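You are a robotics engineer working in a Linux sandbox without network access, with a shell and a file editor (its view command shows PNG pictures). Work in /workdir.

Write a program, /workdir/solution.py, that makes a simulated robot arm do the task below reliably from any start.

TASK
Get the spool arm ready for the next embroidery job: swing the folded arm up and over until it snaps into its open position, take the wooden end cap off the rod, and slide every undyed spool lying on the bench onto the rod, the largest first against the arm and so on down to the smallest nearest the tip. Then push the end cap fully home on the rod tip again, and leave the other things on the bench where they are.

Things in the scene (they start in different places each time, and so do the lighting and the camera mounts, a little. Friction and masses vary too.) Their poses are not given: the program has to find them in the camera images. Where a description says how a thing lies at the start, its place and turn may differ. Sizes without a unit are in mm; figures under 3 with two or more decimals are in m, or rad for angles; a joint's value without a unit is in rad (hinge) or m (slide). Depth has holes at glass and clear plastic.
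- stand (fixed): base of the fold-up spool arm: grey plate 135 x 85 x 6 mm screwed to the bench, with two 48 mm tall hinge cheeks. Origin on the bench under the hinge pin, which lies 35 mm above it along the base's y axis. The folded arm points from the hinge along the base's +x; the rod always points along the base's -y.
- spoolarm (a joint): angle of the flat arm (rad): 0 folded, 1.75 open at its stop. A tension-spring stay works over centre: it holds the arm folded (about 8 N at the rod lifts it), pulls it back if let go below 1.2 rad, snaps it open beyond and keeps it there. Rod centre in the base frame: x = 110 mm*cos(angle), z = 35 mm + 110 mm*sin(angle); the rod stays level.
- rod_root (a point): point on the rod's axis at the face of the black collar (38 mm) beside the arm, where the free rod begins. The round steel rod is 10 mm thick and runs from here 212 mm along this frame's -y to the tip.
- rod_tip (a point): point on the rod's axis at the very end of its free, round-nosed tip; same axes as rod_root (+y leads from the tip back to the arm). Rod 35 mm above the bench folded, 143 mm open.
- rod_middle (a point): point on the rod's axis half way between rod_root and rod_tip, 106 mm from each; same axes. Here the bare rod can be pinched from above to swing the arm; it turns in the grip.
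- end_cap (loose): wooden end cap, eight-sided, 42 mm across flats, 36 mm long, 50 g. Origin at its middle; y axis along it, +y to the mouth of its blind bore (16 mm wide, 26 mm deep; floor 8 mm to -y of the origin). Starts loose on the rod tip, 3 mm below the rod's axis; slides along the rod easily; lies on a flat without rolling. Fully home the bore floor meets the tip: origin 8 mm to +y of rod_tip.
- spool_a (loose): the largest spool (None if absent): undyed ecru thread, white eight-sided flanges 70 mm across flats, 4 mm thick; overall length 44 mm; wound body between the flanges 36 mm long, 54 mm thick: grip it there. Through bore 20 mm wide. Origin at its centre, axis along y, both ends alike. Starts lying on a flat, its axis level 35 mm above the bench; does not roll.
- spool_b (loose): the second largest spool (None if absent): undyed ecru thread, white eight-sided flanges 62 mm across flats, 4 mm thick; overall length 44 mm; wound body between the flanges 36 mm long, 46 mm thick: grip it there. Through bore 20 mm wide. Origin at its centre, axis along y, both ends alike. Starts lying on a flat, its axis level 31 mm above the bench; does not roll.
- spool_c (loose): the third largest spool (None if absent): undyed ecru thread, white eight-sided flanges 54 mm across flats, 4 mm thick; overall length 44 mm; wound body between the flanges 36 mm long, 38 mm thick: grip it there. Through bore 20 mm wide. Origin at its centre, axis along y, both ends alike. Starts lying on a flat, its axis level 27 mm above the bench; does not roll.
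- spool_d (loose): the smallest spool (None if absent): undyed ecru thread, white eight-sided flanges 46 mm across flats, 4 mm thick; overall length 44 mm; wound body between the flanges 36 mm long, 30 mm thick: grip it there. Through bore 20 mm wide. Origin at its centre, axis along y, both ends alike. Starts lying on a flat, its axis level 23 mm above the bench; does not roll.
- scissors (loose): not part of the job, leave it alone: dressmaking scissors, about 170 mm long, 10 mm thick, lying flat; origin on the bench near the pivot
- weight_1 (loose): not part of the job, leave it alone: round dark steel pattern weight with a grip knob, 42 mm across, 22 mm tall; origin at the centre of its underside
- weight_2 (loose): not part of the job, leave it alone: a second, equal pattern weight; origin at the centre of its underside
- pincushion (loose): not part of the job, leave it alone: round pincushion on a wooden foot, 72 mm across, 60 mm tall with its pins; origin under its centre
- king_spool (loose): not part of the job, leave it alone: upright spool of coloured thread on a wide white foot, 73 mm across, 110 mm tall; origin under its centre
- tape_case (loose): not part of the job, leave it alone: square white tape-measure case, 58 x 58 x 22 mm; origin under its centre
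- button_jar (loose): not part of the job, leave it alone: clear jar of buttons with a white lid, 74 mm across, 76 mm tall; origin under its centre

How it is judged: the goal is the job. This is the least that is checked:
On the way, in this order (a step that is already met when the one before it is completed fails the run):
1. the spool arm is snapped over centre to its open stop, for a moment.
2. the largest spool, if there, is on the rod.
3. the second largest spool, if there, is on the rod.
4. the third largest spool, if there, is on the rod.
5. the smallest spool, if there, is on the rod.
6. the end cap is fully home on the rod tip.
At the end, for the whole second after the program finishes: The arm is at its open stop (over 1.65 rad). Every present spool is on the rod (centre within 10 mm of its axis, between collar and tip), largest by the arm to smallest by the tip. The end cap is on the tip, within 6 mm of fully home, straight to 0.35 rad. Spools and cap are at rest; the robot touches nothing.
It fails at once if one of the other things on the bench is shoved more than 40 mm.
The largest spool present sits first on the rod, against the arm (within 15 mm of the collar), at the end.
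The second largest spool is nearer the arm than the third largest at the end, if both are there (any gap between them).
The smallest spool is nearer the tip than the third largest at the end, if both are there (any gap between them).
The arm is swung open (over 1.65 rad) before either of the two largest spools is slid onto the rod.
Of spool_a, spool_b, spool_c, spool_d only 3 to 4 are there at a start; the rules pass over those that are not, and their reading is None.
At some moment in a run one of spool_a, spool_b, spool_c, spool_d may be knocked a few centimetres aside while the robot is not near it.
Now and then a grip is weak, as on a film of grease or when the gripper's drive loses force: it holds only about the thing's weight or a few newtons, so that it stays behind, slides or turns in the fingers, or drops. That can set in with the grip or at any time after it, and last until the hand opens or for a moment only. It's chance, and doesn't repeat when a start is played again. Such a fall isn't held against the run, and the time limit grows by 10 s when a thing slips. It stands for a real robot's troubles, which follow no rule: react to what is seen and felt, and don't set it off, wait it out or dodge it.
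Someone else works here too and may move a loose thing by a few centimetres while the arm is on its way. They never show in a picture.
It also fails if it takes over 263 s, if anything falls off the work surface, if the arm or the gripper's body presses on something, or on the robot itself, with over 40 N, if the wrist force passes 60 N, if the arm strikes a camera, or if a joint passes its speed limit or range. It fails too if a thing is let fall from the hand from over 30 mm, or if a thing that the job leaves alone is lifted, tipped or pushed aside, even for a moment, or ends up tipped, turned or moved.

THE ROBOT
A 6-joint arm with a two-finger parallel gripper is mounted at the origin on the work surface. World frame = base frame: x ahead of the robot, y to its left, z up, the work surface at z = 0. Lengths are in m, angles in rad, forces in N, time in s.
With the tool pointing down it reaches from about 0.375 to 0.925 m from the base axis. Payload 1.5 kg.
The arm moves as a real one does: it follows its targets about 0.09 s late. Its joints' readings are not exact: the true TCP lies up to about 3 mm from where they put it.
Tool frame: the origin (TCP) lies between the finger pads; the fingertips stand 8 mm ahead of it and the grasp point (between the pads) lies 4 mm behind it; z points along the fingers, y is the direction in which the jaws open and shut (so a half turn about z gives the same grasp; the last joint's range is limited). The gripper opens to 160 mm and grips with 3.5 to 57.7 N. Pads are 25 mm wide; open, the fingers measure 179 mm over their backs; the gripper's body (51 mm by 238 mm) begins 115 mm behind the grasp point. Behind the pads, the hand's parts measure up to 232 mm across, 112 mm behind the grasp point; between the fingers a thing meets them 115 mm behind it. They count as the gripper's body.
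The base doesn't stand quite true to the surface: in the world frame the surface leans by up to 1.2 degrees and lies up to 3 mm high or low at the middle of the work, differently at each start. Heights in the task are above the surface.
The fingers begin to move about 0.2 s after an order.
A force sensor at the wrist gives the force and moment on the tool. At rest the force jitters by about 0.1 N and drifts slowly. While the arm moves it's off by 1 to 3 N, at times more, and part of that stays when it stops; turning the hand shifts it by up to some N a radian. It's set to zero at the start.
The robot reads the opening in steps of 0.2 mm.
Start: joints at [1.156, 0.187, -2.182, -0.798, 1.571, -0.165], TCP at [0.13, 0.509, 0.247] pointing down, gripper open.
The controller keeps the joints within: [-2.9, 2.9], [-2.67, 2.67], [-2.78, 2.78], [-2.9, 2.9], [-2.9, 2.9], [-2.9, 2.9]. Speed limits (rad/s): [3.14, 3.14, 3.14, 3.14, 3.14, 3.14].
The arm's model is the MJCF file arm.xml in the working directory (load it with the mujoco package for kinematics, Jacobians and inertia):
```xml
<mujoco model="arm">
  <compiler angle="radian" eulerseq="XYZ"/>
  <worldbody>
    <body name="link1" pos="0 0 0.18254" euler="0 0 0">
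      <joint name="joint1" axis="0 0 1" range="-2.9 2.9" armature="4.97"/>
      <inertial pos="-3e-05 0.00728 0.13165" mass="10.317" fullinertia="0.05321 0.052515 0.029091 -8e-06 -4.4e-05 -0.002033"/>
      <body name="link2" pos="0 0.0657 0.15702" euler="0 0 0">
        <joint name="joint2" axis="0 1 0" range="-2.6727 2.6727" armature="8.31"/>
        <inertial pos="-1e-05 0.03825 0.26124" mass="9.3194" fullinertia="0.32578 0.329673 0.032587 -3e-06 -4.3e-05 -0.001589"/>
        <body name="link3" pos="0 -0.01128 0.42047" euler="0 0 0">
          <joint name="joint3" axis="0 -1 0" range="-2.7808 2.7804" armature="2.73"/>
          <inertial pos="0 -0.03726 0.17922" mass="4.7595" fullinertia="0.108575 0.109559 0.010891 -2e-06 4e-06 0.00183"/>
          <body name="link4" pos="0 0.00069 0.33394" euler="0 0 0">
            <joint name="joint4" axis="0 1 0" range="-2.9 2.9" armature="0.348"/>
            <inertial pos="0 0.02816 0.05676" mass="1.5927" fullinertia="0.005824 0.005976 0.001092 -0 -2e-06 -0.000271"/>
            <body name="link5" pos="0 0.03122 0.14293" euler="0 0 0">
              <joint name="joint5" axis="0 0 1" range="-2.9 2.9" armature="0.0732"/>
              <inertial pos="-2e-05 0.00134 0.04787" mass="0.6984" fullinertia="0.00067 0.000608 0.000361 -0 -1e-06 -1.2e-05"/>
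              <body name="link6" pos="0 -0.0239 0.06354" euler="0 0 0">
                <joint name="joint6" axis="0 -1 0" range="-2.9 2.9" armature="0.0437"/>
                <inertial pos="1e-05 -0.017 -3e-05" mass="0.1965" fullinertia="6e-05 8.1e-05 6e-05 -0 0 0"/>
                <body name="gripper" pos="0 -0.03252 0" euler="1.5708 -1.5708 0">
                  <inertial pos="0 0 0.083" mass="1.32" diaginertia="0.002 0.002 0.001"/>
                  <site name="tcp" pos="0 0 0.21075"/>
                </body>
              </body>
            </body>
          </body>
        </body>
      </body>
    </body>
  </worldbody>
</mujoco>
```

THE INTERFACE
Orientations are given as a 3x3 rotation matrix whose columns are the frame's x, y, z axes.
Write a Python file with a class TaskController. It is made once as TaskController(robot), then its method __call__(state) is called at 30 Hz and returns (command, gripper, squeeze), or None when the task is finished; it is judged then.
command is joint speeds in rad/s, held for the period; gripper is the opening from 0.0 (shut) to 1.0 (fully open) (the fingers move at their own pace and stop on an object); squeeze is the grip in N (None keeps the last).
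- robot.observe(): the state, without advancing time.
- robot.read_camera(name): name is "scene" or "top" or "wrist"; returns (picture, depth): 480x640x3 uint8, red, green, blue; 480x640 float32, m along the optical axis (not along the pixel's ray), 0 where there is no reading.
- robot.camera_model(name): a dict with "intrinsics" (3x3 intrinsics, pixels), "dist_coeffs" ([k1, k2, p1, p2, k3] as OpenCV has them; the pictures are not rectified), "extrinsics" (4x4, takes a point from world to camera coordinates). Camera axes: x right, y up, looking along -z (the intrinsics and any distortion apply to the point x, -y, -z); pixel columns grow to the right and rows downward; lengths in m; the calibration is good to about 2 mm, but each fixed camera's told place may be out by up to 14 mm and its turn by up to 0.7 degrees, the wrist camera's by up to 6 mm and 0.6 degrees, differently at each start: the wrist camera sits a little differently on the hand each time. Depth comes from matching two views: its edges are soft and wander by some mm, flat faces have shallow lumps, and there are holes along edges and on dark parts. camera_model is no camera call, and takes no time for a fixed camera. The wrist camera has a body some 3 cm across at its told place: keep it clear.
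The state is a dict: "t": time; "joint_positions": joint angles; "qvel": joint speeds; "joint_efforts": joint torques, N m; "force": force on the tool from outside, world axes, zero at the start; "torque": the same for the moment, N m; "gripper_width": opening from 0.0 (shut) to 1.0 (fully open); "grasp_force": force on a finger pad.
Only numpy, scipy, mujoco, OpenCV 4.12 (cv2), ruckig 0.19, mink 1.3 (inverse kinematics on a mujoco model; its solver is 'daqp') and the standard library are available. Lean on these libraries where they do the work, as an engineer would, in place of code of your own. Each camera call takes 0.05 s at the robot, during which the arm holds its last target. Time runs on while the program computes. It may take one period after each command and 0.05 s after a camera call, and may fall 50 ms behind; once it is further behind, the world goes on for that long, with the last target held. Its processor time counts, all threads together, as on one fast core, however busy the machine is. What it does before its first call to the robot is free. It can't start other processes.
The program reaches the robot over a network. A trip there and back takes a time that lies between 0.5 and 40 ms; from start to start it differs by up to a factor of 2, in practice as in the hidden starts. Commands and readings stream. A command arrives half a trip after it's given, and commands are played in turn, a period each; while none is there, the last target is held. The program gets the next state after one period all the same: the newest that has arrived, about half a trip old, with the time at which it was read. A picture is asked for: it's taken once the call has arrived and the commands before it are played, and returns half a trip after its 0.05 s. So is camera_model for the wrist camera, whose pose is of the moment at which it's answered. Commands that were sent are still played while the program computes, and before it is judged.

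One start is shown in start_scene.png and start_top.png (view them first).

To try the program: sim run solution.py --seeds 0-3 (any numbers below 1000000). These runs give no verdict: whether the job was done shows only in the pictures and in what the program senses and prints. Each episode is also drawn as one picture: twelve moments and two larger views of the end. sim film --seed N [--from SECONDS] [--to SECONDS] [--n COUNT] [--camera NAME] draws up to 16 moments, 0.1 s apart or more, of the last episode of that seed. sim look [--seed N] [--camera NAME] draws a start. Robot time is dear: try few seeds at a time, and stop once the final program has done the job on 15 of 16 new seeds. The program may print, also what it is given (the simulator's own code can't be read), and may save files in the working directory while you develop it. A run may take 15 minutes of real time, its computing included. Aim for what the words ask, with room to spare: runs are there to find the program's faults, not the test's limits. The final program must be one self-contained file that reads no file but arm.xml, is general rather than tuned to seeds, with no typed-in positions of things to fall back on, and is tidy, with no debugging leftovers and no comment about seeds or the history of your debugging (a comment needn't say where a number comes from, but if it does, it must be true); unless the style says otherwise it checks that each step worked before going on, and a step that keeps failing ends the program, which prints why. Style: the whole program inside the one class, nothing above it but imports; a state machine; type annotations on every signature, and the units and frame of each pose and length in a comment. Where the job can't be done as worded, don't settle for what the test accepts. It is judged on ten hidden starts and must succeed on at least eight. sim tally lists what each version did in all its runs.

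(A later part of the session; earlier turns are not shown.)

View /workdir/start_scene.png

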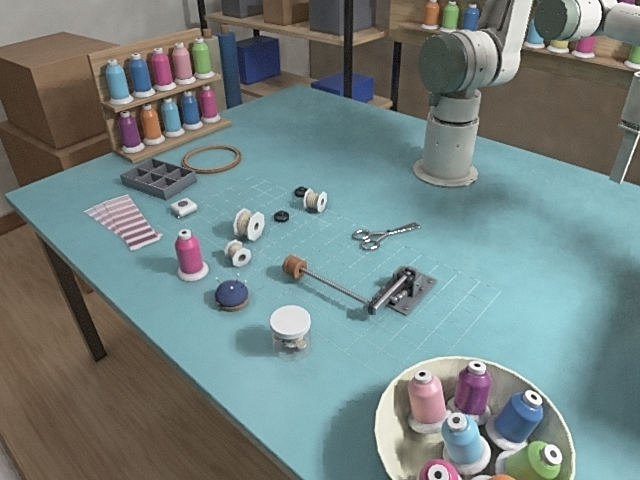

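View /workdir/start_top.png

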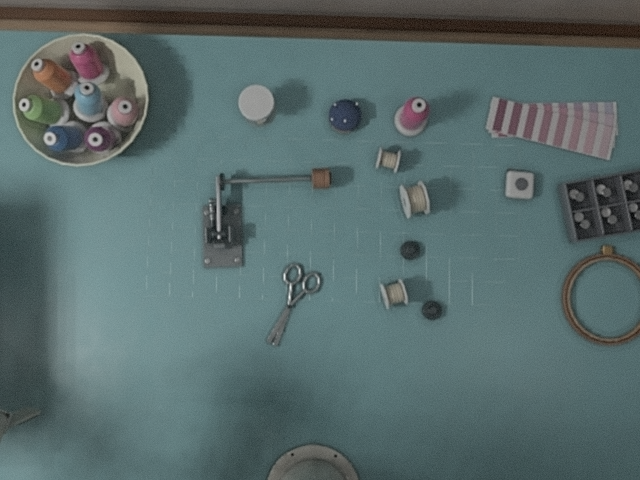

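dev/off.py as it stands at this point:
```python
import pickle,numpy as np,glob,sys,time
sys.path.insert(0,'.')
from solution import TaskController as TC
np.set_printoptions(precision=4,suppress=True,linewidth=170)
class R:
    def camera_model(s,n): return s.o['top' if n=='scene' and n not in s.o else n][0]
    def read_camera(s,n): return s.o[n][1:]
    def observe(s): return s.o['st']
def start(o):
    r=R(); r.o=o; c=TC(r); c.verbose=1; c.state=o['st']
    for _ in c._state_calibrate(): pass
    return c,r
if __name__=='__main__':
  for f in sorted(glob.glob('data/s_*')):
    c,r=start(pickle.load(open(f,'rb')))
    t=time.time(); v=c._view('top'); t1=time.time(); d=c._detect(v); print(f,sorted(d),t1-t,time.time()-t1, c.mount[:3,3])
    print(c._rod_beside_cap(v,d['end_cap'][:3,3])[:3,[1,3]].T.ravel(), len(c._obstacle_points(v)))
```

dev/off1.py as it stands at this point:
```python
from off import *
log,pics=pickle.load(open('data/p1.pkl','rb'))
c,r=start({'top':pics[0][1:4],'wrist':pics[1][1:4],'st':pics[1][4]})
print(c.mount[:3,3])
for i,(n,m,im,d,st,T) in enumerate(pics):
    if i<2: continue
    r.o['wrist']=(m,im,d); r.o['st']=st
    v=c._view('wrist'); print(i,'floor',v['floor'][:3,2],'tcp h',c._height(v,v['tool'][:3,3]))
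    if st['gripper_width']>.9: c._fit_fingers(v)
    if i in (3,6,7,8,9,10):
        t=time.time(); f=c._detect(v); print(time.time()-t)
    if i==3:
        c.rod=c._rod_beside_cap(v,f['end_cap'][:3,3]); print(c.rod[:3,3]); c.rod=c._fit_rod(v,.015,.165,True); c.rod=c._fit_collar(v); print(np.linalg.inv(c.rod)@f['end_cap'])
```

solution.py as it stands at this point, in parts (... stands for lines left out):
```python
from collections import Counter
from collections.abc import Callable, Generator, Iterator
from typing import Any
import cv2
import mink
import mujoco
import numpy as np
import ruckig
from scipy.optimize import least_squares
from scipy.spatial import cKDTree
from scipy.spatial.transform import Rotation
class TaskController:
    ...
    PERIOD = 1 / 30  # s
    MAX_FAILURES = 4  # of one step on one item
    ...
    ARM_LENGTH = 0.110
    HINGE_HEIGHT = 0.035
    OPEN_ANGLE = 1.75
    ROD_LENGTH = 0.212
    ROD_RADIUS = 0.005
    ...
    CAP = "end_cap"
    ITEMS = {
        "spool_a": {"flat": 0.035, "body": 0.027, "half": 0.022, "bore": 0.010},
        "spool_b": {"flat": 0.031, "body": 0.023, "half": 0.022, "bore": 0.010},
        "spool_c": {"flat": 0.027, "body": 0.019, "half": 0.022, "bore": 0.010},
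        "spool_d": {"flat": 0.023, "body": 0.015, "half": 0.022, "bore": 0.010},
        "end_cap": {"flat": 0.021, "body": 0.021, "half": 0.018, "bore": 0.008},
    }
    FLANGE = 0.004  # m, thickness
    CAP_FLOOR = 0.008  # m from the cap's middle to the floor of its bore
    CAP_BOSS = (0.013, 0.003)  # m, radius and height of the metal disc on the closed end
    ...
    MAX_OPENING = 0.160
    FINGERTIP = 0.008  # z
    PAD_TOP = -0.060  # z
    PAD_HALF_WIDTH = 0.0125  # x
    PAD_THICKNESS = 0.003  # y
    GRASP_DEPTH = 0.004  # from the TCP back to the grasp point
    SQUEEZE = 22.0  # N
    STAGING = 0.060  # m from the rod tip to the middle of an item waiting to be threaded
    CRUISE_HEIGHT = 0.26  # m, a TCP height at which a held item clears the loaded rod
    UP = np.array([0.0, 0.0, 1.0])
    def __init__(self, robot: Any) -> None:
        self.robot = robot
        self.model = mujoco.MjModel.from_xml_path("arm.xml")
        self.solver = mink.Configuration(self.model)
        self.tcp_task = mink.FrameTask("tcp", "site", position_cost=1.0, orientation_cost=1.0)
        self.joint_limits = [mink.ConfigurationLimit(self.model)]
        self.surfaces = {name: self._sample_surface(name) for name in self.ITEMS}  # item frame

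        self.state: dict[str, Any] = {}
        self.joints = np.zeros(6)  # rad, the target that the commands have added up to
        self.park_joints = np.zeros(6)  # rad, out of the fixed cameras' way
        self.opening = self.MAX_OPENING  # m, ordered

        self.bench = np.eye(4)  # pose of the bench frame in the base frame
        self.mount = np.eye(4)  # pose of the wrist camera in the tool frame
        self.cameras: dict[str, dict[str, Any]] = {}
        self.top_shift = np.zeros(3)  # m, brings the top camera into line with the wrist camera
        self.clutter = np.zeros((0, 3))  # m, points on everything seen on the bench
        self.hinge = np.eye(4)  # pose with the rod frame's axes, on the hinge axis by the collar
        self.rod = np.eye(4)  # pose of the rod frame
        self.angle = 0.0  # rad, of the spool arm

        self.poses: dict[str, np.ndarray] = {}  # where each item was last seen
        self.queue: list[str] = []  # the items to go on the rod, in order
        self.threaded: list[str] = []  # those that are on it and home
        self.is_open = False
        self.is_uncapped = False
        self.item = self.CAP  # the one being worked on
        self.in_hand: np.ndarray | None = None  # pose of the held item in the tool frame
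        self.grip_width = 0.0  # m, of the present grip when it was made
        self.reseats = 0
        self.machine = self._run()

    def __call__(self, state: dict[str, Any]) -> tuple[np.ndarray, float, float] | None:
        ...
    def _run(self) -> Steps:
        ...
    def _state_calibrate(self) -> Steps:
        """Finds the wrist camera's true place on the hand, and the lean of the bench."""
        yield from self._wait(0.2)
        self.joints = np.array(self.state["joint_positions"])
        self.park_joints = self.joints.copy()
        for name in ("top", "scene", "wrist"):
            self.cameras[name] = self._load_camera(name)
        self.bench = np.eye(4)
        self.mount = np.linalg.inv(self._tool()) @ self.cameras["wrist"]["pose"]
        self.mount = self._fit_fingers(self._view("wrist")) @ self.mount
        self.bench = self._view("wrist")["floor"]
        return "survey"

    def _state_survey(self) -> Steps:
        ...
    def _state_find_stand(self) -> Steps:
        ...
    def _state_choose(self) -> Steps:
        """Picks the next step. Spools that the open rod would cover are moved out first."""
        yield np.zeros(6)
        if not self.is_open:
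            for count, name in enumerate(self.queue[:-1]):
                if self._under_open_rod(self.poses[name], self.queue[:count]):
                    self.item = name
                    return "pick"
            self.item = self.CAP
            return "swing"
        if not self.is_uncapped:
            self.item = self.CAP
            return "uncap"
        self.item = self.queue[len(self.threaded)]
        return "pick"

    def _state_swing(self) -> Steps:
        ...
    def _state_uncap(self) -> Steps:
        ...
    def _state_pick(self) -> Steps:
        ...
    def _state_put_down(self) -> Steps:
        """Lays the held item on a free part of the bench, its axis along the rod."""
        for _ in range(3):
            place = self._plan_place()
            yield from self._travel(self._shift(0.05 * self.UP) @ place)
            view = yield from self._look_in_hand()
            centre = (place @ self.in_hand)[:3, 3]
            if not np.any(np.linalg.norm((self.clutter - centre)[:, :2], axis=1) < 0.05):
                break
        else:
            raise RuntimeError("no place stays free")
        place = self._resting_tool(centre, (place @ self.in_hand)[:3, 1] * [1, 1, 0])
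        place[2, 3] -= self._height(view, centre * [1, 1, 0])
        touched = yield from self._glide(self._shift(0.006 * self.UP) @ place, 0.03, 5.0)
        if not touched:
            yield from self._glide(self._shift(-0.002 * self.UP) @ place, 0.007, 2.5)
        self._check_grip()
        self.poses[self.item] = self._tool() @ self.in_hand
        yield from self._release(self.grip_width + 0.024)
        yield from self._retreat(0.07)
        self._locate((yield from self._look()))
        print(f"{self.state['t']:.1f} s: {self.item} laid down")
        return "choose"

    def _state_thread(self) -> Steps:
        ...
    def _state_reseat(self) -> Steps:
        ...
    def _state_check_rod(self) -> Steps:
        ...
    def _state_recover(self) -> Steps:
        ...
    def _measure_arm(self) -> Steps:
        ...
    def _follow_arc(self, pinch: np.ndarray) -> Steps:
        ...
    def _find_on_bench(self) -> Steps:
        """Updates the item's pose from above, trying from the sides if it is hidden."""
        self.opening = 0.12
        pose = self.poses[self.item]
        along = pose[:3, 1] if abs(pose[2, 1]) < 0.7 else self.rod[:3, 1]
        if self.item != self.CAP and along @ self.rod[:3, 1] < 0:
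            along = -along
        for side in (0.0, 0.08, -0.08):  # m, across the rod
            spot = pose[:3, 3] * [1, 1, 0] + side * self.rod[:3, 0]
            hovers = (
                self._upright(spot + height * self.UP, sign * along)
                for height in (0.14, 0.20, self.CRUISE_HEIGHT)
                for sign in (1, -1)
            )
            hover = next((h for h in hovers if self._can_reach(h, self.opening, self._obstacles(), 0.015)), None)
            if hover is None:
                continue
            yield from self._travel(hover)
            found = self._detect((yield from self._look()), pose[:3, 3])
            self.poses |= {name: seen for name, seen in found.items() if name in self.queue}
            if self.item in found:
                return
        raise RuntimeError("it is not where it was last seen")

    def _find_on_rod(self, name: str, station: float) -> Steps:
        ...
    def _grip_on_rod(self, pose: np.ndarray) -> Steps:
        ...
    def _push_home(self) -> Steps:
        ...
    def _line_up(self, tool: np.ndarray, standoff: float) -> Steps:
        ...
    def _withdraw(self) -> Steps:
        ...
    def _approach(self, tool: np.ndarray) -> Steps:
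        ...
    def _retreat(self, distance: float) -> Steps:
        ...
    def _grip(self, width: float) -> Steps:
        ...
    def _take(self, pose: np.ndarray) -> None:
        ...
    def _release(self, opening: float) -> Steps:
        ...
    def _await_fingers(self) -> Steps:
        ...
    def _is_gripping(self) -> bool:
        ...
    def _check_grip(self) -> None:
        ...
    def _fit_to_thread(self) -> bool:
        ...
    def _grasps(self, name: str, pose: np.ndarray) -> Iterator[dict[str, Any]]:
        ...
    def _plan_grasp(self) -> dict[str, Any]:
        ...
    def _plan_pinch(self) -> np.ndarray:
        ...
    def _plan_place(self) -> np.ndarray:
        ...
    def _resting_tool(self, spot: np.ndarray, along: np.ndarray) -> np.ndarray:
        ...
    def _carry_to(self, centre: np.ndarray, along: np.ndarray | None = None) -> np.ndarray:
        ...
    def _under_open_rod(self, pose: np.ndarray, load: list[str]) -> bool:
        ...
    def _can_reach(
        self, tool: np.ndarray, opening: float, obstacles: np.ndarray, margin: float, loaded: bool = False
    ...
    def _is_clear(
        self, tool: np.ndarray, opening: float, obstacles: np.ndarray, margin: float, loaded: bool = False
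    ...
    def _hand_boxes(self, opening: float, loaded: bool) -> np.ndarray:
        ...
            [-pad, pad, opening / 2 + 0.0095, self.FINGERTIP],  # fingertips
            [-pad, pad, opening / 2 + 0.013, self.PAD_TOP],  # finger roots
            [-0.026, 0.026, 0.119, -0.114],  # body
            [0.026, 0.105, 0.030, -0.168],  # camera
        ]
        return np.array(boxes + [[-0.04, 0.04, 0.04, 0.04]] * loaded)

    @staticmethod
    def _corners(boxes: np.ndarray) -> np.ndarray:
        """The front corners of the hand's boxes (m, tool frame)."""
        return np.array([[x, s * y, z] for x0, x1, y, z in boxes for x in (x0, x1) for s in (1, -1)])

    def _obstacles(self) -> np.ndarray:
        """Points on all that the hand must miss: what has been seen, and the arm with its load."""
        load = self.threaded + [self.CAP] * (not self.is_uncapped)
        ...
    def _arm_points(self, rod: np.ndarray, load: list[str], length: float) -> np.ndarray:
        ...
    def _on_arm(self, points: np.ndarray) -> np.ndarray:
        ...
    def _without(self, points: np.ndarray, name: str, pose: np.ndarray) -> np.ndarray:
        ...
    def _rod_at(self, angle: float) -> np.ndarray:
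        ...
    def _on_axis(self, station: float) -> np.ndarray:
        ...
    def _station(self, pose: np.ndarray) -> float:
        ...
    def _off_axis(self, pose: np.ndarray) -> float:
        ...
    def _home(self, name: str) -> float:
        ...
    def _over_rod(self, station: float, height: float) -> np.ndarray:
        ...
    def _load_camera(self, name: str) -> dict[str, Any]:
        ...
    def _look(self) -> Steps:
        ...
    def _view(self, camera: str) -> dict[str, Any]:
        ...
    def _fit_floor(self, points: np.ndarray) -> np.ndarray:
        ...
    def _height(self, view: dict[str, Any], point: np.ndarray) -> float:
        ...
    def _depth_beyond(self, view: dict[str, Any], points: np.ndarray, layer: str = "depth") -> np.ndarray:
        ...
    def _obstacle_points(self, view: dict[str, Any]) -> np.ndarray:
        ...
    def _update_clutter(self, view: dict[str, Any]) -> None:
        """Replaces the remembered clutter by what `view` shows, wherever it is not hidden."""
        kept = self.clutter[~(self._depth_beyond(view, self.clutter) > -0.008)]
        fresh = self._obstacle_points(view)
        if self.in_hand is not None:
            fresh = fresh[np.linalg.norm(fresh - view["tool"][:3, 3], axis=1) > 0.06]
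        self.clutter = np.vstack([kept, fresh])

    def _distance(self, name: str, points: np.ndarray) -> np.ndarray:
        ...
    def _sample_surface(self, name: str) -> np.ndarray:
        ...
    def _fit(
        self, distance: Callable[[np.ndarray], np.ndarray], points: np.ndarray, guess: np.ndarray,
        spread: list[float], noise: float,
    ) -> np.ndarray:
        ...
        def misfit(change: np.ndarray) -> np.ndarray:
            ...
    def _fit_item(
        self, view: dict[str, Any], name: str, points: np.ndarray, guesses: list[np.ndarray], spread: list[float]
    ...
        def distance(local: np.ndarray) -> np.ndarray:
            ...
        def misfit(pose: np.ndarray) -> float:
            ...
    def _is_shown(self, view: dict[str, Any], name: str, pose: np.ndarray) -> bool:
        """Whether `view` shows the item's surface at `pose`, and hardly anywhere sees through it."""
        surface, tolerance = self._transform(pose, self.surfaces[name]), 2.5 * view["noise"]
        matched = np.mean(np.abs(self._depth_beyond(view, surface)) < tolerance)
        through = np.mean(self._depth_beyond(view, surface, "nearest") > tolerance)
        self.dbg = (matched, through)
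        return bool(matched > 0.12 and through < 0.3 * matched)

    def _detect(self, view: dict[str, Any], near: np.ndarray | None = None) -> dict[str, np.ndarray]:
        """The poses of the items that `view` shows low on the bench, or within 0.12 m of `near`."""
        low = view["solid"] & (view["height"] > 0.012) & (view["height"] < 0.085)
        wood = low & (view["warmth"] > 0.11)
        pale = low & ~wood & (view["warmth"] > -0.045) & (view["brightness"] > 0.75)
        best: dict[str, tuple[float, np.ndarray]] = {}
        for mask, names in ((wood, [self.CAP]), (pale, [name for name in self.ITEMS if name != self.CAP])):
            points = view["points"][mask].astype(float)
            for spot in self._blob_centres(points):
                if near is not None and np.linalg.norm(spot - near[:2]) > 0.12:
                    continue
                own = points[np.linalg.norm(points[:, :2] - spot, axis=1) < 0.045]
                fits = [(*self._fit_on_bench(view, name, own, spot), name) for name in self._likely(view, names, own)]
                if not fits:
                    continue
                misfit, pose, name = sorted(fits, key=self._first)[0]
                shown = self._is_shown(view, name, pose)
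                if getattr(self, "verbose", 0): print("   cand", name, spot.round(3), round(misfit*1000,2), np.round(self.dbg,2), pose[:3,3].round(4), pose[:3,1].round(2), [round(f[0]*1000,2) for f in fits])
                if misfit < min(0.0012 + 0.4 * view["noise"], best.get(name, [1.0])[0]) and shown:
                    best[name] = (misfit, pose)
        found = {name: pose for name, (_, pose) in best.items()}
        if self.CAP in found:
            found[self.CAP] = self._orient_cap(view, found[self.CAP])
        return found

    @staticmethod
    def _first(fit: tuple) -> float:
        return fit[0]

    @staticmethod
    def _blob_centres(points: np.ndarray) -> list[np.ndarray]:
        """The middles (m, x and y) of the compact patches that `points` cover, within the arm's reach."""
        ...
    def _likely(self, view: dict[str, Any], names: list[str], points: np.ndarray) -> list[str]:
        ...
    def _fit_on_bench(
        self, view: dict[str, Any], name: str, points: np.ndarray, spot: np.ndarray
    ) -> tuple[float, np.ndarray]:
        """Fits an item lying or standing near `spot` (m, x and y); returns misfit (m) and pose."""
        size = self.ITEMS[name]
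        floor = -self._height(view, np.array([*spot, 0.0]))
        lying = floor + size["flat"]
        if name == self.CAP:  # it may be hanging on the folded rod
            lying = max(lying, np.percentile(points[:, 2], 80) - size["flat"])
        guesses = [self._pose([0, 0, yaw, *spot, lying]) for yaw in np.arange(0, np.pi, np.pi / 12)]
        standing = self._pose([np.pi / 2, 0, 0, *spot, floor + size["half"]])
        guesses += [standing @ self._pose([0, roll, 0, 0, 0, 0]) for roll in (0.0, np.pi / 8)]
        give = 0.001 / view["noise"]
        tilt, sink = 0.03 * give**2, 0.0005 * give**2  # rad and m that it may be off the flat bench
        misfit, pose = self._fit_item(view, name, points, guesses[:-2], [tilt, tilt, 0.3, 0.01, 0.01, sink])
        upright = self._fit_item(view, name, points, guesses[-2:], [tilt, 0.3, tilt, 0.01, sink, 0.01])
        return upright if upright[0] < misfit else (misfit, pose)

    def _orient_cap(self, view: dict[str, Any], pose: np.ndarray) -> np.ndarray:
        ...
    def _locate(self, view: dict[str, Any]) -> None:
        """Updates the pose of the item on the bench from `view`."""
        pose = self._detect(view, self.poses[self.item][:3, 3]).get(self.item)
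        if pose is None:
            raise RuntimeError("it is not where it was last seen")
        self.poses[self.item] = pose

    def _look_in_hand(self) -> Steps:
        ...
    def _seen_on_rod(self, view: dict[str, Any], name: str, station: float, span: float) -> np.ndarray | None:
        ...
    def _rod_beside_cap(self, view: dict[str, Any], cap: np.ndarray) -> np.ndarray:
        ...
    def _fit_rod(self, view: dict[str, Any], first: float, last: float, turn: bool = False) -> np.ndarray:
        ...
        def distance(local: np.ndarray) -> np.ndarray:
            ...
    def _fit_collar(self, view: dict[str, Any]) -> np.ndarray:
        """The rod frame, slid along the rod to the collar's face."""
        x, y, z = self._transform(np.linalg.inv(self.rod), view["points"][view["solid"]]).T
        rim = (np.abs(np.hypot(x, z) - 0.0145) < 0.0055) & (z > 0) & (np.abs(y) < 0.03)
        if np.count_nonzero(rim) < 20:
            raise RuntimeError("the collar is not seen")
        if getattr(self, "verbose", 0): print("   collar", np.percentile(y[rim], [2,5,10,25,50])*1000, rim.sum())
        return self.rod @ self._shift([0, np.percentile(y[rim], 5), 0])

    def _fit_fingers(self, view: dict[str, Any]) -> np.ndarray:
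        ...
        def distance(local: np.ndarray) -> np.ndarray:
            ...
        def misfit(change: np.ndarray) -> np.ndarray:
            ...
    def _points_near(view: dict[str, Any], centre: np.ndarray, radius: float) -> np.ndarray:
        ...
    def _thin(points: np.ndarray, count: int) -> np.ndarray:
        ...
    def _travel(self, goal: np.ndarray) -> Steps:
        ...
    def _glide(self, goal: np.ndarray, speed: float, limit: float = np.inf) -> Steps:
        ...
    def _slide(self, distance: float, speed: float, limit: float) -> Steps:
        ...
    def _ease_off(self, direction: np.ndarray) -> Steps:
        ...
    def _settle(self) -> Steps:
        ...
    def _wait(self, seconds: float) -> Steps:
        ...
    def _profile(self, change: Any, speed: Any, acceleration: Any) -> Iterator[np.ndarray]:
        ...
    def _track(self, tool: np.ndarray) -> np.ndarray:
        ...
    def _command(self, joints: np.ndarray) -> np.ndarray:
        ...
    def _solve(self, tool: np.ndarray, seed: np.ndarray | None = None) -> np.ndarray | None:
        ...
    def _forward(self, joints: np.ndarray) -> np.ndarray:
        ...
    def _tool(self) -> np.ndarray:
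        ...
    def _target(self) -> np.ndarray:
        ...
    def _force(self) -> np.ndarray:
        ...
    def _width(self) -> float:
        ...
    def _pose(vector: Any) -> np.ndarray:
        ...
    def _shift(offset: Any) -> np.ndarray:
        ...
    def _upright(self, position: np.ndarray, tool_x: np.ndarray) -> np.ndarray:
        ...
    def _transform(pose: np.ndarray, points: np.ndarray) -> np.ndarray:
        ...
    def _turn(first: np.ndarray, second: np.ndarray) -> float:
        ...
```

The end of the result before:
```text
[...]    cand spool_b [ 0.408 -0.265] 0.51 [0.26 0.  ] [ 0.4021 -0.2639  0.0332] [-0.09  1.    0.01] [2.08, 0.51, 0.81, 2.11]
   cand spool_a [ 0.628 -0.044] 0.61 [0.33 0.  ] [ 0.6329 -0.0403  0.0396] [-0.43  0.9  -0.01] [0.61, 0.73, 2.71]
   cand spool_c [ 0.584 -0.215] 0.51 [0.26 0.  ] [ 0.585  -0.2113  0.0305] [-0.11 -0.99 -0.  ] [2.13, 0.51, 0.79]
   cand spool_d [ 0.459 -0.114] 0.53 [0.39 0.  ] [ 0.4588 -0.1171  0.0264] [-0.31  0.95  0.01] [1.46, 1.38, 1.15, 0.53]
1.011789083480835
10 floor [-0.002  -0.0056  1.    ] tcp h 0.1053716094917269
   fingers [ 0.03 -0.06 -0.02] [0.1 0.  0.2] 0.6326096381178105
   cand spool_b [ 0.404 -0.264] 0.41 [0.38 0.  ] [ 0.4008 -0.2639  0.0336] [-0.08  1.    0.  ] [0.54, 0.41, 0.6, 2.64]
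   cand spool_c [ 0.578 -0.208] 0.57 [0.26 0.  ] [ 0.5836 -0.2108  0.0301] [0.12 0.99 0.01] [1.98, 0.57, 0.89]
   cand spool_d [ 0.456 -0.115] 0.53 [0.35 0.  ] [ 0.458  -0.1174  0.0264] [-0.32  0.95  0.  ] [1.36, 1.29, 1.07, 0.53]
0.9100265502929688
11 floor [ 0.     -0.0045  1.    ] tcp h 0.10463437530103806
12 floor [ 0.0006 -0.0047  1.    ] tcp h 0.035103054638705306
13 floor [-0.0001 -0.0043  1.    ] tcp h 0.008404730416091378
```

```bash
cd /workdir; python - <<'E'
s=open('solution.py').read()
a=s.index('    def _detect('); b=s.index('    @staticmethod\n    def _first')
s=s[:a]+'''    def _detect(self, view: dict[str, Any], near: np.ndarray | None = None, within: float = 0.12) -> dict[str, np.ndarray]:
        """The poses of the loose items that `view` shows: all, or those `within` (m) of point `near`."""
        low = view["solid"] & (view["height"] > 0.012) & (view["height"] < 0.085)
        wood = low & (view["warmth"] > 0.11)
        pale = low & ~wood & (view["warmth"] > -0.045) & (view["brightness"] > 0.75)
        spools = [name for name in self.queue or self.ITEMS if name not in (self.CAP, *self.threaded)]
        best: dict[str, tuple[float, np.ndarray]] = {}
        for mask, names, slack in ((wood, [self.CAP], 1.3), (pale, spools, 1.0)):
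            points, warmth = view["points"][mask].astype(float), view["warmth"][mask]
            for spot in self._blob_centres(points):
                if near is not None and np.linalg.norm(spot - near[:2]) > within:
                    continue
                own = np.linalg.norm(points[:, :2] - spot, axis=1) < 0.045
                shows_thread = np.mean(warmth[own] > 0.015) > 0.15
                fits = []
                for name in self._likely(view, names, points[own]):
                    misfit, pose = self._fit_on_bench(view, name, points[own], spot)
                    knocked_upright = bool(self.queue) and abs(pose[2, 1]) > 0.7
                    if self._is_shown(view, name, pose) and (shows_thread or knocked_upright):
                        fits.append((misfit, pose, name))
                    if getattr(self, "verbose", 0) > 1: print("   try", name, round(misfit*1000,2), np.round(self.dbg,2), pose[:3,3].round(4), pose[:3,1].round(2), shows_thread)
                misfit, pose, name = min(fits, key=self._first, default=(np.inf, None, ""))
                if misfit < min(slack * (0.0012 + 0.4 * view["noise"]), best.get(name, [np.inf])[0]):
                    best[name] = (misfit, pose)
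                    if getattr(self, "verbose", 0): print("   cand", name, round(misfit*1000,2), pose[:3,3].round(4), pose[:3,1].round(2), [round(f[0]*1000,2) for f in fits])
        found = {name: pose for name, (_, pose) in best.items()}
        if self.CAP in found:
            found[self.CAP] = self._orient_cap(view, found[self.CAP])
        return found

'''+s[b:]
s=s.replace('''        return upright if upright[0] < misfit else (misfit, pose)
''','''        misfit += 0.08 * abs(pose[2, 3] - lying)  # a smaller spool would fit, too, if it floated
        return min((misfit, pose), upright, key=self._first)
''')
s=s.replace('''        pose = self._detect(view, self.poses[self.item][:3, 3]).get(self.item)''','''        pose = self._detect(view, self.poses[self.item][:3, 3], 0.075).get(self.item)''')
s=s.replace("return self.rod @ self._shift([0, np.percentile(y[rim], 5), 0])","face = np.percentile(y[rim], 5) - 0.001  # m; the outermost pixels are not `solid`\n        return self.rod @ self._shift([0, face, 0])")
open('solution.py','w').write(s)
E
cat > dev/tail.py <<'E'

import pickle as _pk, time as _tm, os as _os, traceback as _tb
_Base=TaskController
class TaskController(_Base):
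    def __init__(s, robot):
        super().__init__(robot); s.verbose=1; s.rec=[]; s.tr=[]; s.cur=''
        np.set_printoptions(precision=4,suppress=True,linewidth=170)
        class W:
            def camera_model(_,n): return robot.camera_model(n)
            def observe(_): return robot.observe()
            def read_camera(_,n):
                r=robot.read_camera(n)
                snap={k:(v.copy() if hasattr(v,'copy') else v) for k,v in s.__dict__.items() if k in ('bench','mount','top_shift','hinge','rod','angle','poses','queue','threaded','is_open','is_uncapped','item','in_hand','grip_width','opening','joints','park_joints','clutter')}
                s.rec.append((n,r,dict(robot.observe()),snap,s.cur)); return r
        s.robot=W()
        for n in dir(_Base):
            if n.startswith('_state_'): setattr(s,n,s._wrap(n,getattr(s,n)))
    def _wrap(s,n,f):
        def g():
            s.cur=n; print(f"[{s.state['t']:.1f}] {n[7:]} {s.item} pic#{len(s.rec)}"); return (yield from f())
        return g
    def __call__(s,st):
        try: r=super().__call__(st)
        except Exception: print(_tb.format_exc()); r=None
        s.tr.append((dict(st),s.joints.copy(),s.opening,s.cur,s.item))
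        if r is None or st['t']>300:
            f='data/run_%s_%d.pkl'%(_TAG,_tm.time_ns()%10**6); print('saved',f)
            _pk.dump((s.rec,s.tr,s.cameras),open(f,'wb')); return None
        return r
E
cat > dev/go.sh <<'E'
#!/bin/bash
# usage: go.sh seeds [extra.py]
cd /workdir; (cat solution.py dev/tail.py $2; echo "_TAG='$1'") > dev/dbg.py; sim run dev/dbg.py --seeds $1
E
chmod +x dev/go.sh; OMP_NUM_THREADS=1 python dev/off.py | grep pkl | cut -c30-110;  OMP_NUM_THREADS=1 python dev/off1.py | grep cand; time dev/go.sh 1
```

```text
l ['end_cap', 'spool_a', 'spool_b', 'spool_c', 'spool_d'] 0.011390924453735352 1.
l ['end_cap', 'spool_a', 'spool_b', 'spool_c', 'spool_d'] 0.01421809196472168 1.9
l ['end_cap', 'spool_a', 'spool_b', 'spool_c', 'spool_d'] 0.016239404678344727 2.
l ['end_cap', 'spool_a', 'spool_b', 'spool_c'] 0.011320352554321289 2.73854398727
l ['end_cap', 'spool_a', 'spool_c', 'spool_d'] 0.017719268798828125 1.64901804924
l ['end_cap', 'spool_a', 'spool_b', 'spool_c', 'spool_d'] 0.013575077056884766 1.
l ['end_cap', 'spool_a', 'spool_b', 'spool_c', 'spool_d'] 0.014273643493652344 1.
l ['end_cap', 'spool_a', 'spool_b', 'spool_c', 'spool_d'] 0.019245386123657227 1.
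l ['end_cap', 'spool_a', 'spool_b', 'spool_c', 'spool_d'] 0.013467073440551758 2.
l ['end_cap', 'spool_a', 'spool_b', 'spool_d'] 0.012361526489257812 1.50790619850
l ['end_cap', 'spool_a', 'spool_b', 'spool_c', 'spool_d'] 0.0118560791015625 1.95
l ['end_cap', 'spool_a', 'spool_b', 'spool_c', 'spool_d'] 0.014091014862060547 1.
   cand end_cap 0.41 [0.6976 0.0662 0.0341] [-0.17  0.99  0.01] [np.float64(0.41)]
   cand end_cap 0.51 [0.6971 0.0687 0.0354] [-0.18  0.98  0.02] [np.float64(0.51)]
   cand spool_a 0.53 [ 0.6313 -0.041   0.0382] [-0.44  0.9   0.  ] [np.float64(0.53)]
   cand spool_c 0.86 [ 0.5826 -0.2093  0.0293] [0.   1.   0.02] [np.float64(0.86), np.float64(1.51)]
   cand end_cap 0.51 [0.699  0.0661 0.0357] [-0.18  0.98  0.  ] [np.float64(0.51)]
   cand spool_a 0.53 [ 0.6321 -0.0404  0.0383] [-0.43  0.9   0.01] [np.float64(0.53)]
   cand spool_d 1.26 [ 0.588  -0.2122  0.0326] [ 0.11  0.99 -0.01] [np.float64(1.26)]
   cand end_cap 0.53 [0.6985 0.0647 0.0349] [-0.19  0.98  0.  ] [np.float64(0.53)]
   cand spool_a 0.52 [ 0.6321 -0.0421  0.0383] [-0.43  0.9  -0.  ] [np.float64(0.52)]
   cand spool_c 0.79 [ 0.5849 -0.2114  0.0305] [-0.18 -0.98  0.  ] [np.float64(0.79)]
   cand spool_d 0.61 [ 0.4588 -0.1197  0.0258] [-0.31  0.95 -0.01] [np.float64(0.61)]
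   cand spool_b 0.53 [ 0.4021 -0.2639  0.0332] [-0.09  1.    0.01] [np.float64(0.53), np.float64(1.48)]
   cand spool_a 0.63 [ 0.6329 -0.0403  0.0396] [-0.43  0.9  -0.01] [np.float64(0.63), np.float64(1.42)]
   cand spool_c 0.53 [ 0.585  -0.2113  0.0305] [-0.11 -0.99 -0.  ] [np.float64(0.53), np.float64(1.49)]
   cand spool_d 0.57 [ 0.4588 -0.1171  0.0264] [-0.31  0.95  0.01] [np.float64(0.57)]
   cand spool_b 0.44 [ 0.4008 -0.2639  0.0336] [-0.08  1.    0.  ] [np.float64(1.16), np.float64(0.44), np.float64(1.3)]
   cand spool_c 0.58 [ 0.5836 -0.2108  0.0301] [0.12 0.99 0.01] [np.float64(0.58), np.float64(1.53)]
   cand spool_d 0.54 [ 0.458  -0.1174  0.0264] [-0.32  0.95  0.  ] [np.float64(0.54)]
seed 1: ran (34.78 s, 5.0 s of it while the program computed)
  peaks (forces smoothed over 0.04 s; joint_speed as a share of its limit): {'wrist_N': 2.77, 'joint_speed': 0.4}
  printed:
    [0.0] calibrate end_cap pic#0
       fingers [0.01 0.38 0.17] [ 2.3  4.2 -0.4] 0.6211015421857371
    [0.4] survey end_cap pic#2
       cand end_cap 1.65 [0.6856 0.0905 0.032 ] [-0.16  0.99  0.  ] [np.float64(1.65)]
       cand spool_b 1.58 [ 0.3913 -0.2452  0.031 ] [-0.12  0.99 -0.  ] [np.float64(1.58), np.float64(3.28), np.float64(4.19)]
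       cand spool_c 1.69 [ 0.573  -0.1918  0.0269] [-0.14 -0.99  0.  ] [np.float64(1.69), 2.93]
       cand spool_a 1.6 [ 0.6222 -0.0209  0.035 ] [-0.45  0.89 -0.  ] [np.float64(1.6), np.float64(3.65), np.float64(4.13)]
       cand spool_d 1.31 [ 0.4512 -0.0984  0.023 ] [-0.32  0.95 -0.  ] [np.float64(1.31)]
       orient [1.981, 1.943]
    [0.8] find_stand end_cap pic#3
       cand end_cap 0.45 [0.6978 0.0664 0.0319] [-0.18  0.98  0.  ] [np.float64(0.45)]
       orient [0.639, 0.682]
       rod [661.1 267.3  34.8] [-0.1806  0.9835 -0.0017] h 34.8 35.2 1473
       collar [0.5246 1.0361 1.6904 3.6641 6.8857] 762
    3.8 s: to go on the rod: spool_a, spool_b, spool_c, spool_d, end_cap
    [3.8] choose end_cap pic#5
    [4.2] swing end_cap pic#5
       rod [660.9 267.3  35.1] [-0.1813  0.9834 -0.0011] h 35.0 35.2 1833
       collar [-0.2491  0.0946  0.7073  2.5486  5.9557] 968
    5.0 s: swing (end_cap) failed: there is no room to pinch the rod
    [5.0] recover end_cap pic#6
    [6.8] survey end_cap pic#6
       cand end_cap 1.85 [0.697  0.0686 0.0312] [ 0.06 -1.   -0.  ] [np.float64(1.85)]
       cand spool_b 1.54 [ 0.4009 -0.2661  0.031 ] [-0.11  0.99  0.  ] [np.float64(1.54), np.float64(3.11), 4.29]
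       cand spool_a 1.65 [ 0.6332 -0.0428  0.035 ] [-0.43  0.9  -0.  ] [np.float64(1.65), np.float64(3.51), np.float64(4.07)]
       cand spool_c 1.55 [ 0.5823 -0.2133  0.0269] [0.14 0.99 0.  ] [np.float64(1.55), 2.93]
       cand spool_d 1.33 [ 0.4615 -0.1193  0.023 ] [-0.31  0.95 -0.  ] [np.float64(1.33)]
       orient [1.968, 1.95]
    [9.0] choose end_cap pic#7
    [10.0] swing end_cap pic#7
       rod [661.5 267.4  35.1] [-0.1776  0.9841 -0.0012] h 35.0 35.3 1852
       collar [-0.2747 -0.0023  0.5862  2.3049  5.7138] 965
    12.2 s: swing (end_cap) failed: there is no room to pinch the rod
    [12.2] recover end_cap pic#8
    [14.0] survey end_cap pic#8
       cand end_cap 1.55 [0.6967 0.0691 0.032 ] [-0.02  1.    0.  ] [np.float64(1.55)]
       cand spool_b 1.65 [ 0.4024 -0.2655  0.0311] [-0.09  1.   -0.  ] [np.float64(1.65), np.float64(3.46), np.float64(4.31)]
       cand spool_a 1.67 [ 0.6337 -0.0422  0.035 ] [-0.44  0.9  -0.01] [np.float64(1.67), np.float64(3.61), np.float64(4.14)]
       cand spool_c 1.63 [ 0.5823 -0.2135  0.0269] [-0.12 -0.99 -0.  ] [np.float64(1.63), 2.94]
       cand spool_d 1.32 [ 0.4615 -0.1193  0.0231] [-0.3   0.95 -0.  ] [np.float64(1.32)]
       orient [1.963, 1.973]
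    [16.2] choose end_cap pic#9
    [16.9] swing end_cap pic#9
       rod [661.4 267.4  35.2] [-0.1777  0.9841 -0.    ] h 35.0 35.1 1905
       collar [-0.1531  0.109   0.6233  2.4462  5.7388] 1000
    19.1 s: swing (end_cap) failed: there is no room to pinch the rod
    [19.1] recover end_cap pic#10
    [20.9] survey end_cap pic#10
       cand end_cap 1.74 [0.7    0.0601 0.0322] [-0.25  0.97 -0.  ] [np.float64(1.74)]
       cand spool_a 1.7 [ 0.6331 -0.0429  0.035 ] [-0.41  0.91 -0.  ] [np.float64(1.7), np.float64(3.44), np.float64(4.14)]
       cand spool_b 1.54 [ 0.4016 -0.2664  0.0311] [-0.08  1.    0.  ] [np.float64(1.54), np.float64(3.2), np.float64(4.21)]
       cand spool_c 1.62 [ 0.5829 -0.2135  0.0269] [-0.13 -0.99  0.  ] [np.float64(1.62), 2.94]
       cand spool_d 1.41 [ 0.4607 -0.1207  0.023 ] [-0.33  0.94 -0.  ] [np.float64(1.41)]
       orient [1.775, 1.785]
    [23.1] choose end_cap pic#11
    [24.1] swing end_cap pic#11
       rod [661.  267.3  35.1] [-0.1797  0.9837 -0.0009] h 34.9 35.2 1977
       collar [-0.1423  0.1342  0.6083  2.4419  5.7124] 984
    26.2 s: swing (end_cap) failed: there is no room to pinch the rod
    [26.2] recover end_cap pic#12
    [28.0] survey end_cap pic#12
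       cand end_cap 1.62 [0.6967 0.0698 0.0318] [-0.11  0.99  0.  ] [np.float64(1.62)]
       cand spool_b 1.61 [ 0.4017 -0.2649  0.031 ] [-0.1   0.99 -0.  ] [np.float64(1.61), np.float64(3.28), np.float64(4.26)]
       cand spool_a 1.56 [ 0.6331 -0.043   0.035 ] [-0.44  0.9  -0.  ] [np.float64(1.56), np.float64(3.6), np.float64(4.05)]
       cand spool_c 1.58 [ 0.5827 -0.2135  0.027 ] [0.11 0.99 0.  ] [np.float64(1.58), 3.05]
       cand spool_d 1.38 [ 0.4621 -0.1198  0.023 ] [-0.36  0.93 -0.  ] [np.float64(1.38)]
       orient [2.011, 2.012]
    [30.2] choose end_cap pic#13
    [31.2] swing end_cap pic#13
       rod [661.5 267.4  35.1] [-0.1782  0.984  -0.0009] h 35.0 35.2 1915
       collar [-0.1253  0.1654  0.6327  2.4922  5.7646] 967
    33.4 s: swing (end_cap) failed: there is no room to pinch the rod
    Giving up: swing keeps failing: there is no room to pinch the rod
    saved data/run_1_875180.pkl
seed 1 drawn, picture: /workdir/pics/film_15_1.png
1 run

real	1m3.716s
user	0m0.047s
sys	0m0.007s
```

```bash
cd /workdir; python - <<'E'
s=open('solution.py').read()
s=s.replace('''wherever it is not hidden."""
        kept = self.clutter[~(self._depth_beyond(view, self.clutter) > -0.008)]''','''except where the hand or the rod hides it."""
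        kept = self.clutter[~(self._depth_beyond(view, self.clutter) > -0.06)]''')
s=s.replace('''            self.poses |= {name: seen for name, seen in found.items() if name in self.queue}
            if self.item in found:
''','''            if self.item in found:
                self.poses[self.item] = found[self.item]
''')
s=s.replace("[round(f[0]*1000,2) for f in fits]","[round(float(f[0])*1000,2) for f in fits]")
open('solution.py','w').write(s)
E
rm data/run_*; time dev/go.sh 1
```

```text
seed 1: stopped at 162.58 s: the program stopped with an error, or used up its computing time (162.58 s, 3.72 s of it while the program computed)
  peaks (forces smoothed over 0.04 s; joint_speed as a share of its limit): {'wrist_N': 11.57, 'joint_speed': 0.41}; upsets: ['spool_c knocked at 40.0 s']
  printed:
    Traceback (most recent call last):
      File "/workdir/dev/dbg.py", line 1355, in __call__
        _pk.dump((s.rec,s.tr,s.cameras),open(f,'wb')); return None
        ~~~~~~~~^^^^^^^^^^^^^^^^^^^^^^^^^^^^^^^^^^^^^
    OSError: [Errno 27] File too large
    [0.0] calibrate end_cap pic#0
       fingers [0.01 0.38 0.17] [ 2.3  4.2 -0.4] 0.6211015421857371
    [0.4] survey end_cap pic#2
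       cand end_cap 1.55 [0.6878 0.0801 0.032 ] [ 0.16 -0.99  0.  ] [1.55]
       cand spool_b 1.57 [ 0.3915 -0.2449  0.031 ] [-0.11  0.99 -0.  ] [1.57, 3.31, 4.2]
       cand spool_a 1.63 [ 0.6229 -0.0209  0.035 ] [-0.45  0.89 -0.  ] [1.63, 3.5, 4.12]
       cand spool_c 1.62 [ 0.5728 -0.1927  0.0269] [ 0.12  0.99 -0.  ] [1.62, 2.91]
       cand spool_d 1.31 [ 0.4506 -0.0978  0.023 ] [-0.33  0.94  0.  ] [1.31]
       orient [1.646, 1.69]
    [0.7] find_stand end_cap pic#3
       cand end_cap 0.45 [0.6978 0.0662 0.0319] [-0.19  0.98  0.  ] [0.45]
       orient [0.614, 0.684]
       rod [661.5 267.1  35.1] [-0.177   0.9842  0.0004] h 35.1 35.1 1494
       collar [0.9335 1.4822 1.9693 3.7762 7.1517] 766
    3.8 s: to go on the rod: spool_a, spool_b, spool_c, spool_d, end_cap
    [3.8] choose end_cap pic#5
    [4.1] swing end_cap pic#5
       rod [660.9 267.4  35.1] [-0.1815  0.9834  0.0004] h 35.1 35.1 1842
       collar [-0.2241  0.0689  0.6555  2.4599  5.623 ] 958
       rod [534.1 244.6 143.3] [-0.1751  0.9846 -0.001 ] h 143.4 143.7 1640
       collar [0.4213 0.6227 1.1003 2.6719 5.3707] 818
    15.8 s: arm open at 1.75 rad
    [15.8] choose end_cap pic#7
    [15.8] uncap end_cap pic#7
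       onrod end_cap 0.44 [0.29 0.  ] [  -0.7 -205.    -3. ] [-0.     1.     0.005]
       hand 0.37 [0.41 0.  ] [ 1.2 -0.3 -3.7] [ 1.    -0.004 -0.007] 0.04202650662665667
    [23.2] put_down end_cap pic#9
       hand 0.34 [0.42 0.  ] [ 1.1 -0.2 -3.7] [ 1.    -0.003 -0.001] 0.04202650662665667
       cand end_cap 0.47 [ 0.4254 -0.0027  0.0205] [-0.17  0.99 -0.  ] [0.47]
       orient [0.392, 0.475]
    31.7 s: end_cap laid down
    [31.7] choose end_cap pic#11
    [31.8] pick spool_a pic#11
       cand spool_a 0.49 [ 0.6312 -0.0414  0.0361] [-0.44  0.9   0.  ] [0.49]
       cand spool_a 0.48 [ 0.6313 -0.0415  0.0358] [-0.43  0.9  -0.  ] [0.48]
       hand 0.39 [0.4 0. ] [ 0.  -0.3 -3.9] [ 1.    -0.004  0.001] 0.05394748687171793
    [39.4] thread spool_a pic#14
       hand 0.37 [0.39 0.  ] [ 0.1 -0.2 -3.9] [ 1.    -0.003  0.004] 0.05394748687171793
       rod [534.  244.2 143.9] [-0.1751  0.9846 -0.001 ] h 143.2 143.6 2090
       hand 0.61 [0.23 0.12] [-0.8 -0.2 -1.3] [ 1.     0.004 -0.026] 0.05394748687171793
    49.5 s: thread (spool_a) failed: it is not recognised in the fingers
    [49.5] recover spool_a pic#16
       hand 0.36 [0.4 0. ] [-2.1 -0.3  4. ] [ 0.987  0.    -0.164] 0.05394748687171793
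    [57.0] put_down spool_a pic#17
       hand 0.36 [0.4 0. ] [-2.1 -0.3  3.9] [ 0.986 -0.002 -0.165] 0.05394748687171793
       cand spool_a 0.4 [ 0.6659 -0.1254  0.0362] [-0.17  0.98 -0.  ] [0.4, 1.2]
    63.3 s: spool_a laid down
    [63.3] choose spool_a pic#19
    [63.5] pick spool_a pic#19
       cand spool_a 0.46 [ 0.6657 -0.1254  0.0366] [-0.18  0.98  0.  ] [0.46]
       cand spool_d 1.43 [ 0.5516 -0.17    0.0324] [ 0.04 -1.   -0.03] [1.43]
       cand spool_a 0.45 [ 0.666  -0.1255  0.0364] [-0.18  0.98  0.  ] [0.45]
       hand 0.36 [0.4 0. ] [ 0.1 -0.3 -4. ] [1.    0.002 0.002] 0.05394748687171793
    [70.4] thread spool_a pic#22
       hand 0.39 [0.39 0.  ] [ 0.1 -0.1 -4.1] [1.    0.003 0.001] 0.05394748687171793
       rod [534.  244.2 143.8] [-0.1751  0.9846 -0.001 ] h 143.0 143.5 2037
       hand 0.41 [0.29 0.  ] [ 0.4 -0.2 -4. ] [ 1.     0.002 -0.005] 0.05394748687171793
    [82.6] check_rod spool_a pic#24
       onrod spool_a 0.41 [0.28 0.  ] [ -0.5 -22.   -6.1] [-0.009  1.    -0.002]
    83.4 s: spool_a is home
    [83.4] choose spool_a pic#25
    [83.5] pick spool_b pic#25
       cand spool_b 0.5 [ 0.4005 -0.2634  0.0318] [-0.1  1.   0. ] [0.5]
       cand spool_b 0.43 [ 0.401  -0.2638  0.0316] [-0.09  1.    0.  ] [0.43, 1.29, 2.61]
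       hand 0.36 [0.35 0.  ] [-0.2 -0.2 -4. ] [ 1.    -0.007  0.001] 0.045865466366591646
    [91.4] thread spool_b pic#28
       hand 0.36 [0.35 0.  ] [-0.2 -0.2 -3.9] [ 1.    -0.006  0.001] 0.045865466366591646
       rod [534.2 244.2 144. ] [-0.1751  0.9846 -0.001 ] h 143.2 143.6 2139
       hand 0.42 [0.18 0.  ] [ 0.1 -0.2 -4. ] [ 1.    -0.005 -0.001] 0.045865466366591646
    [103.6] check_rod spool_b pic#30
       onrod spool_b 0.46 [0.18 0.  ] [ -0.6 -66.   -6. ] [-0.001  1.     0.002]
    104.5 s: spool_b is home
    [104.5] choose spool_b pic#31
    [104.5] pick spool_c pic#31
       cand spool_c 0.52 [ 0.5522 -0.1711  0.0287] [-0.14  0.99 -0.  ] [0.52, 1.43]
       cand spool_c 0.41 [ 0.5523 -0.171   0.0279] [-0.15  0.99  0.  ] [0.41, 1.3]
       hand 0.41 [0.34 0.  ] [-0.3 -0.2 -4.1] [ 1.    -0.01   0.002] 0.03798549637409353
    [111.7] thread spool_c pic#34
       hand 0.37 [0.34 0.  ] [-0.3 -0.2 -4.3] [ 1.    -0.002  0.   ] 0.03798549637409353
       rod [534.2 244.2 144. ] [-0.1751  0.9846 -0.001 ] h 143.1 143.5 2076
       hand 0.42 [0.18 0.  ] [-0.2 -0.3 -4.2] [ 1.    -0.001 -0.005] 0.03798549637409353
    [122.8] check_rod spool_c pic#36
       onrod spool_c 0.44 [0.2 0. ] [  -0.3 -109.8   -5.7] [-0.005  1.     0.008]
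    123.6 s: spool_c is home
    [123.6] choose spool_c pic#37
    [123.6] pick spool_d pic#37
       cand end_cap 0.55 [ 0.4252 -0.0074  0.0213] [-0.19  0.98  0.02] [0.55]
       cand spool_d 0.65 [ 0.4567 -0.1144  0.0236] [-0.33  0.94  0.01] [0.65]
       orient [0.51, 0.529]
       cand spool_d 0.48 [ 0.4581 -0.1184  0.0232] [-0.32  0.95  0.  ] [0.48]
       cand spool_d 0.46 [ 0.4582 -0.1182  0.0231] [-0.33  0.95  0.  ] [0.46]
       hand 0.38 [0.34 0.  ] [-0.3 -0.2 -4.2] [ 1.    -0.007  0.004] 0.029903475868967244
    [131.1] thread spool_d pic#41
       hand 0.39 [0.34 0.  ] [-0.3 -0.3 -4.1] [ 1.    -0.003  0.005] 0.029903475868967244
       rod [534.4 244.3 144.1] [-0.1751  0.9846 -0.001 ] h 143.1 143.5 2116
       hand 0.43 [0.21 0.  ] [ 0.1 -0.3 -4.2] [ 1.     0.001 -0.008] 0.029903475868967244
    [141.6] check_rod spool_d pic#43
       onrod spool_d 0.44 [0.24 0.  ] [  -0.2 -154.    -5.6] [0.003 1.    0.006]
    142.4 s: spool_d is home
    [142.4] choose spool_d pic#44
    [142.4] pick end_cap pic#44
       cand end_cap 0.49 [ 0.425  -0.0022  0.0207] [-0.17  0.99  0.  ] [0.49]
       orient [0.472, 0.501]
       cand end_cap 0.46 [ 0.4252 -0.0027  0.0202] [-0.17  0.99  0.  ] [0.46]
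       orient [0.386, 0.493]
       hand 0.37 [0.4 0. ] [-0.5 -0.3 -3.9] [ 1.     0.001 -0.004] 0.04182445611402851
    [149.9] thread end_cap pic#47
       hand 0.36 [0.39 0.  ] [-0.5 -0.3 -4. ] [ 1.    -0.001 -0.004] 0.04182445611402851
       rod [533.8 244.2 143.6] [-0.1751  0.9846 -0.001 ] h 142.9 143.4 669
       hand 0.38 [0.35 0.  ] [-0.5 -0.3 -4.1] [ 1.     0.    -0.007] 0.04182445611402851
    [160.8] check_rod end_cap pic#49
       onrod end_cap 0.42 [0.24 0.  ] [   0.2 -205.5   -3.2] [-0.006  1.     0.002]
    161.6 s: end_cap is home
       onrod spool_a 0.96 [0.2  0.04] [ -0.3 -25.7  -4.9] [ 0.001  1.    -0.022]
       onrod spool_b 0.78 [0.16 0.  ] [  0.1 -67.4  -5.1] [ 0.002  1.    -0.003]
       onrod spool_c 0.67 [0.22 0.  ] [   0.2 -110.2   -5.1] [-0.001  1.     0.005]
       onrod spool_d 0.87 [0.25 0.  ] [   0.1 -154.2   -5.1] [-0.004  1.    -0.003]
    162.6 s: done, on the rod: spool_a, spool_b, spool_c, spool_d, end_cap
    saved data/run_1_659233.pkl
seed 1 drawn, picture: /workdir/pics/film_16_1.png
1 run

real	6m5.379s
user	0m0.037s
sys	0m0.019s
```

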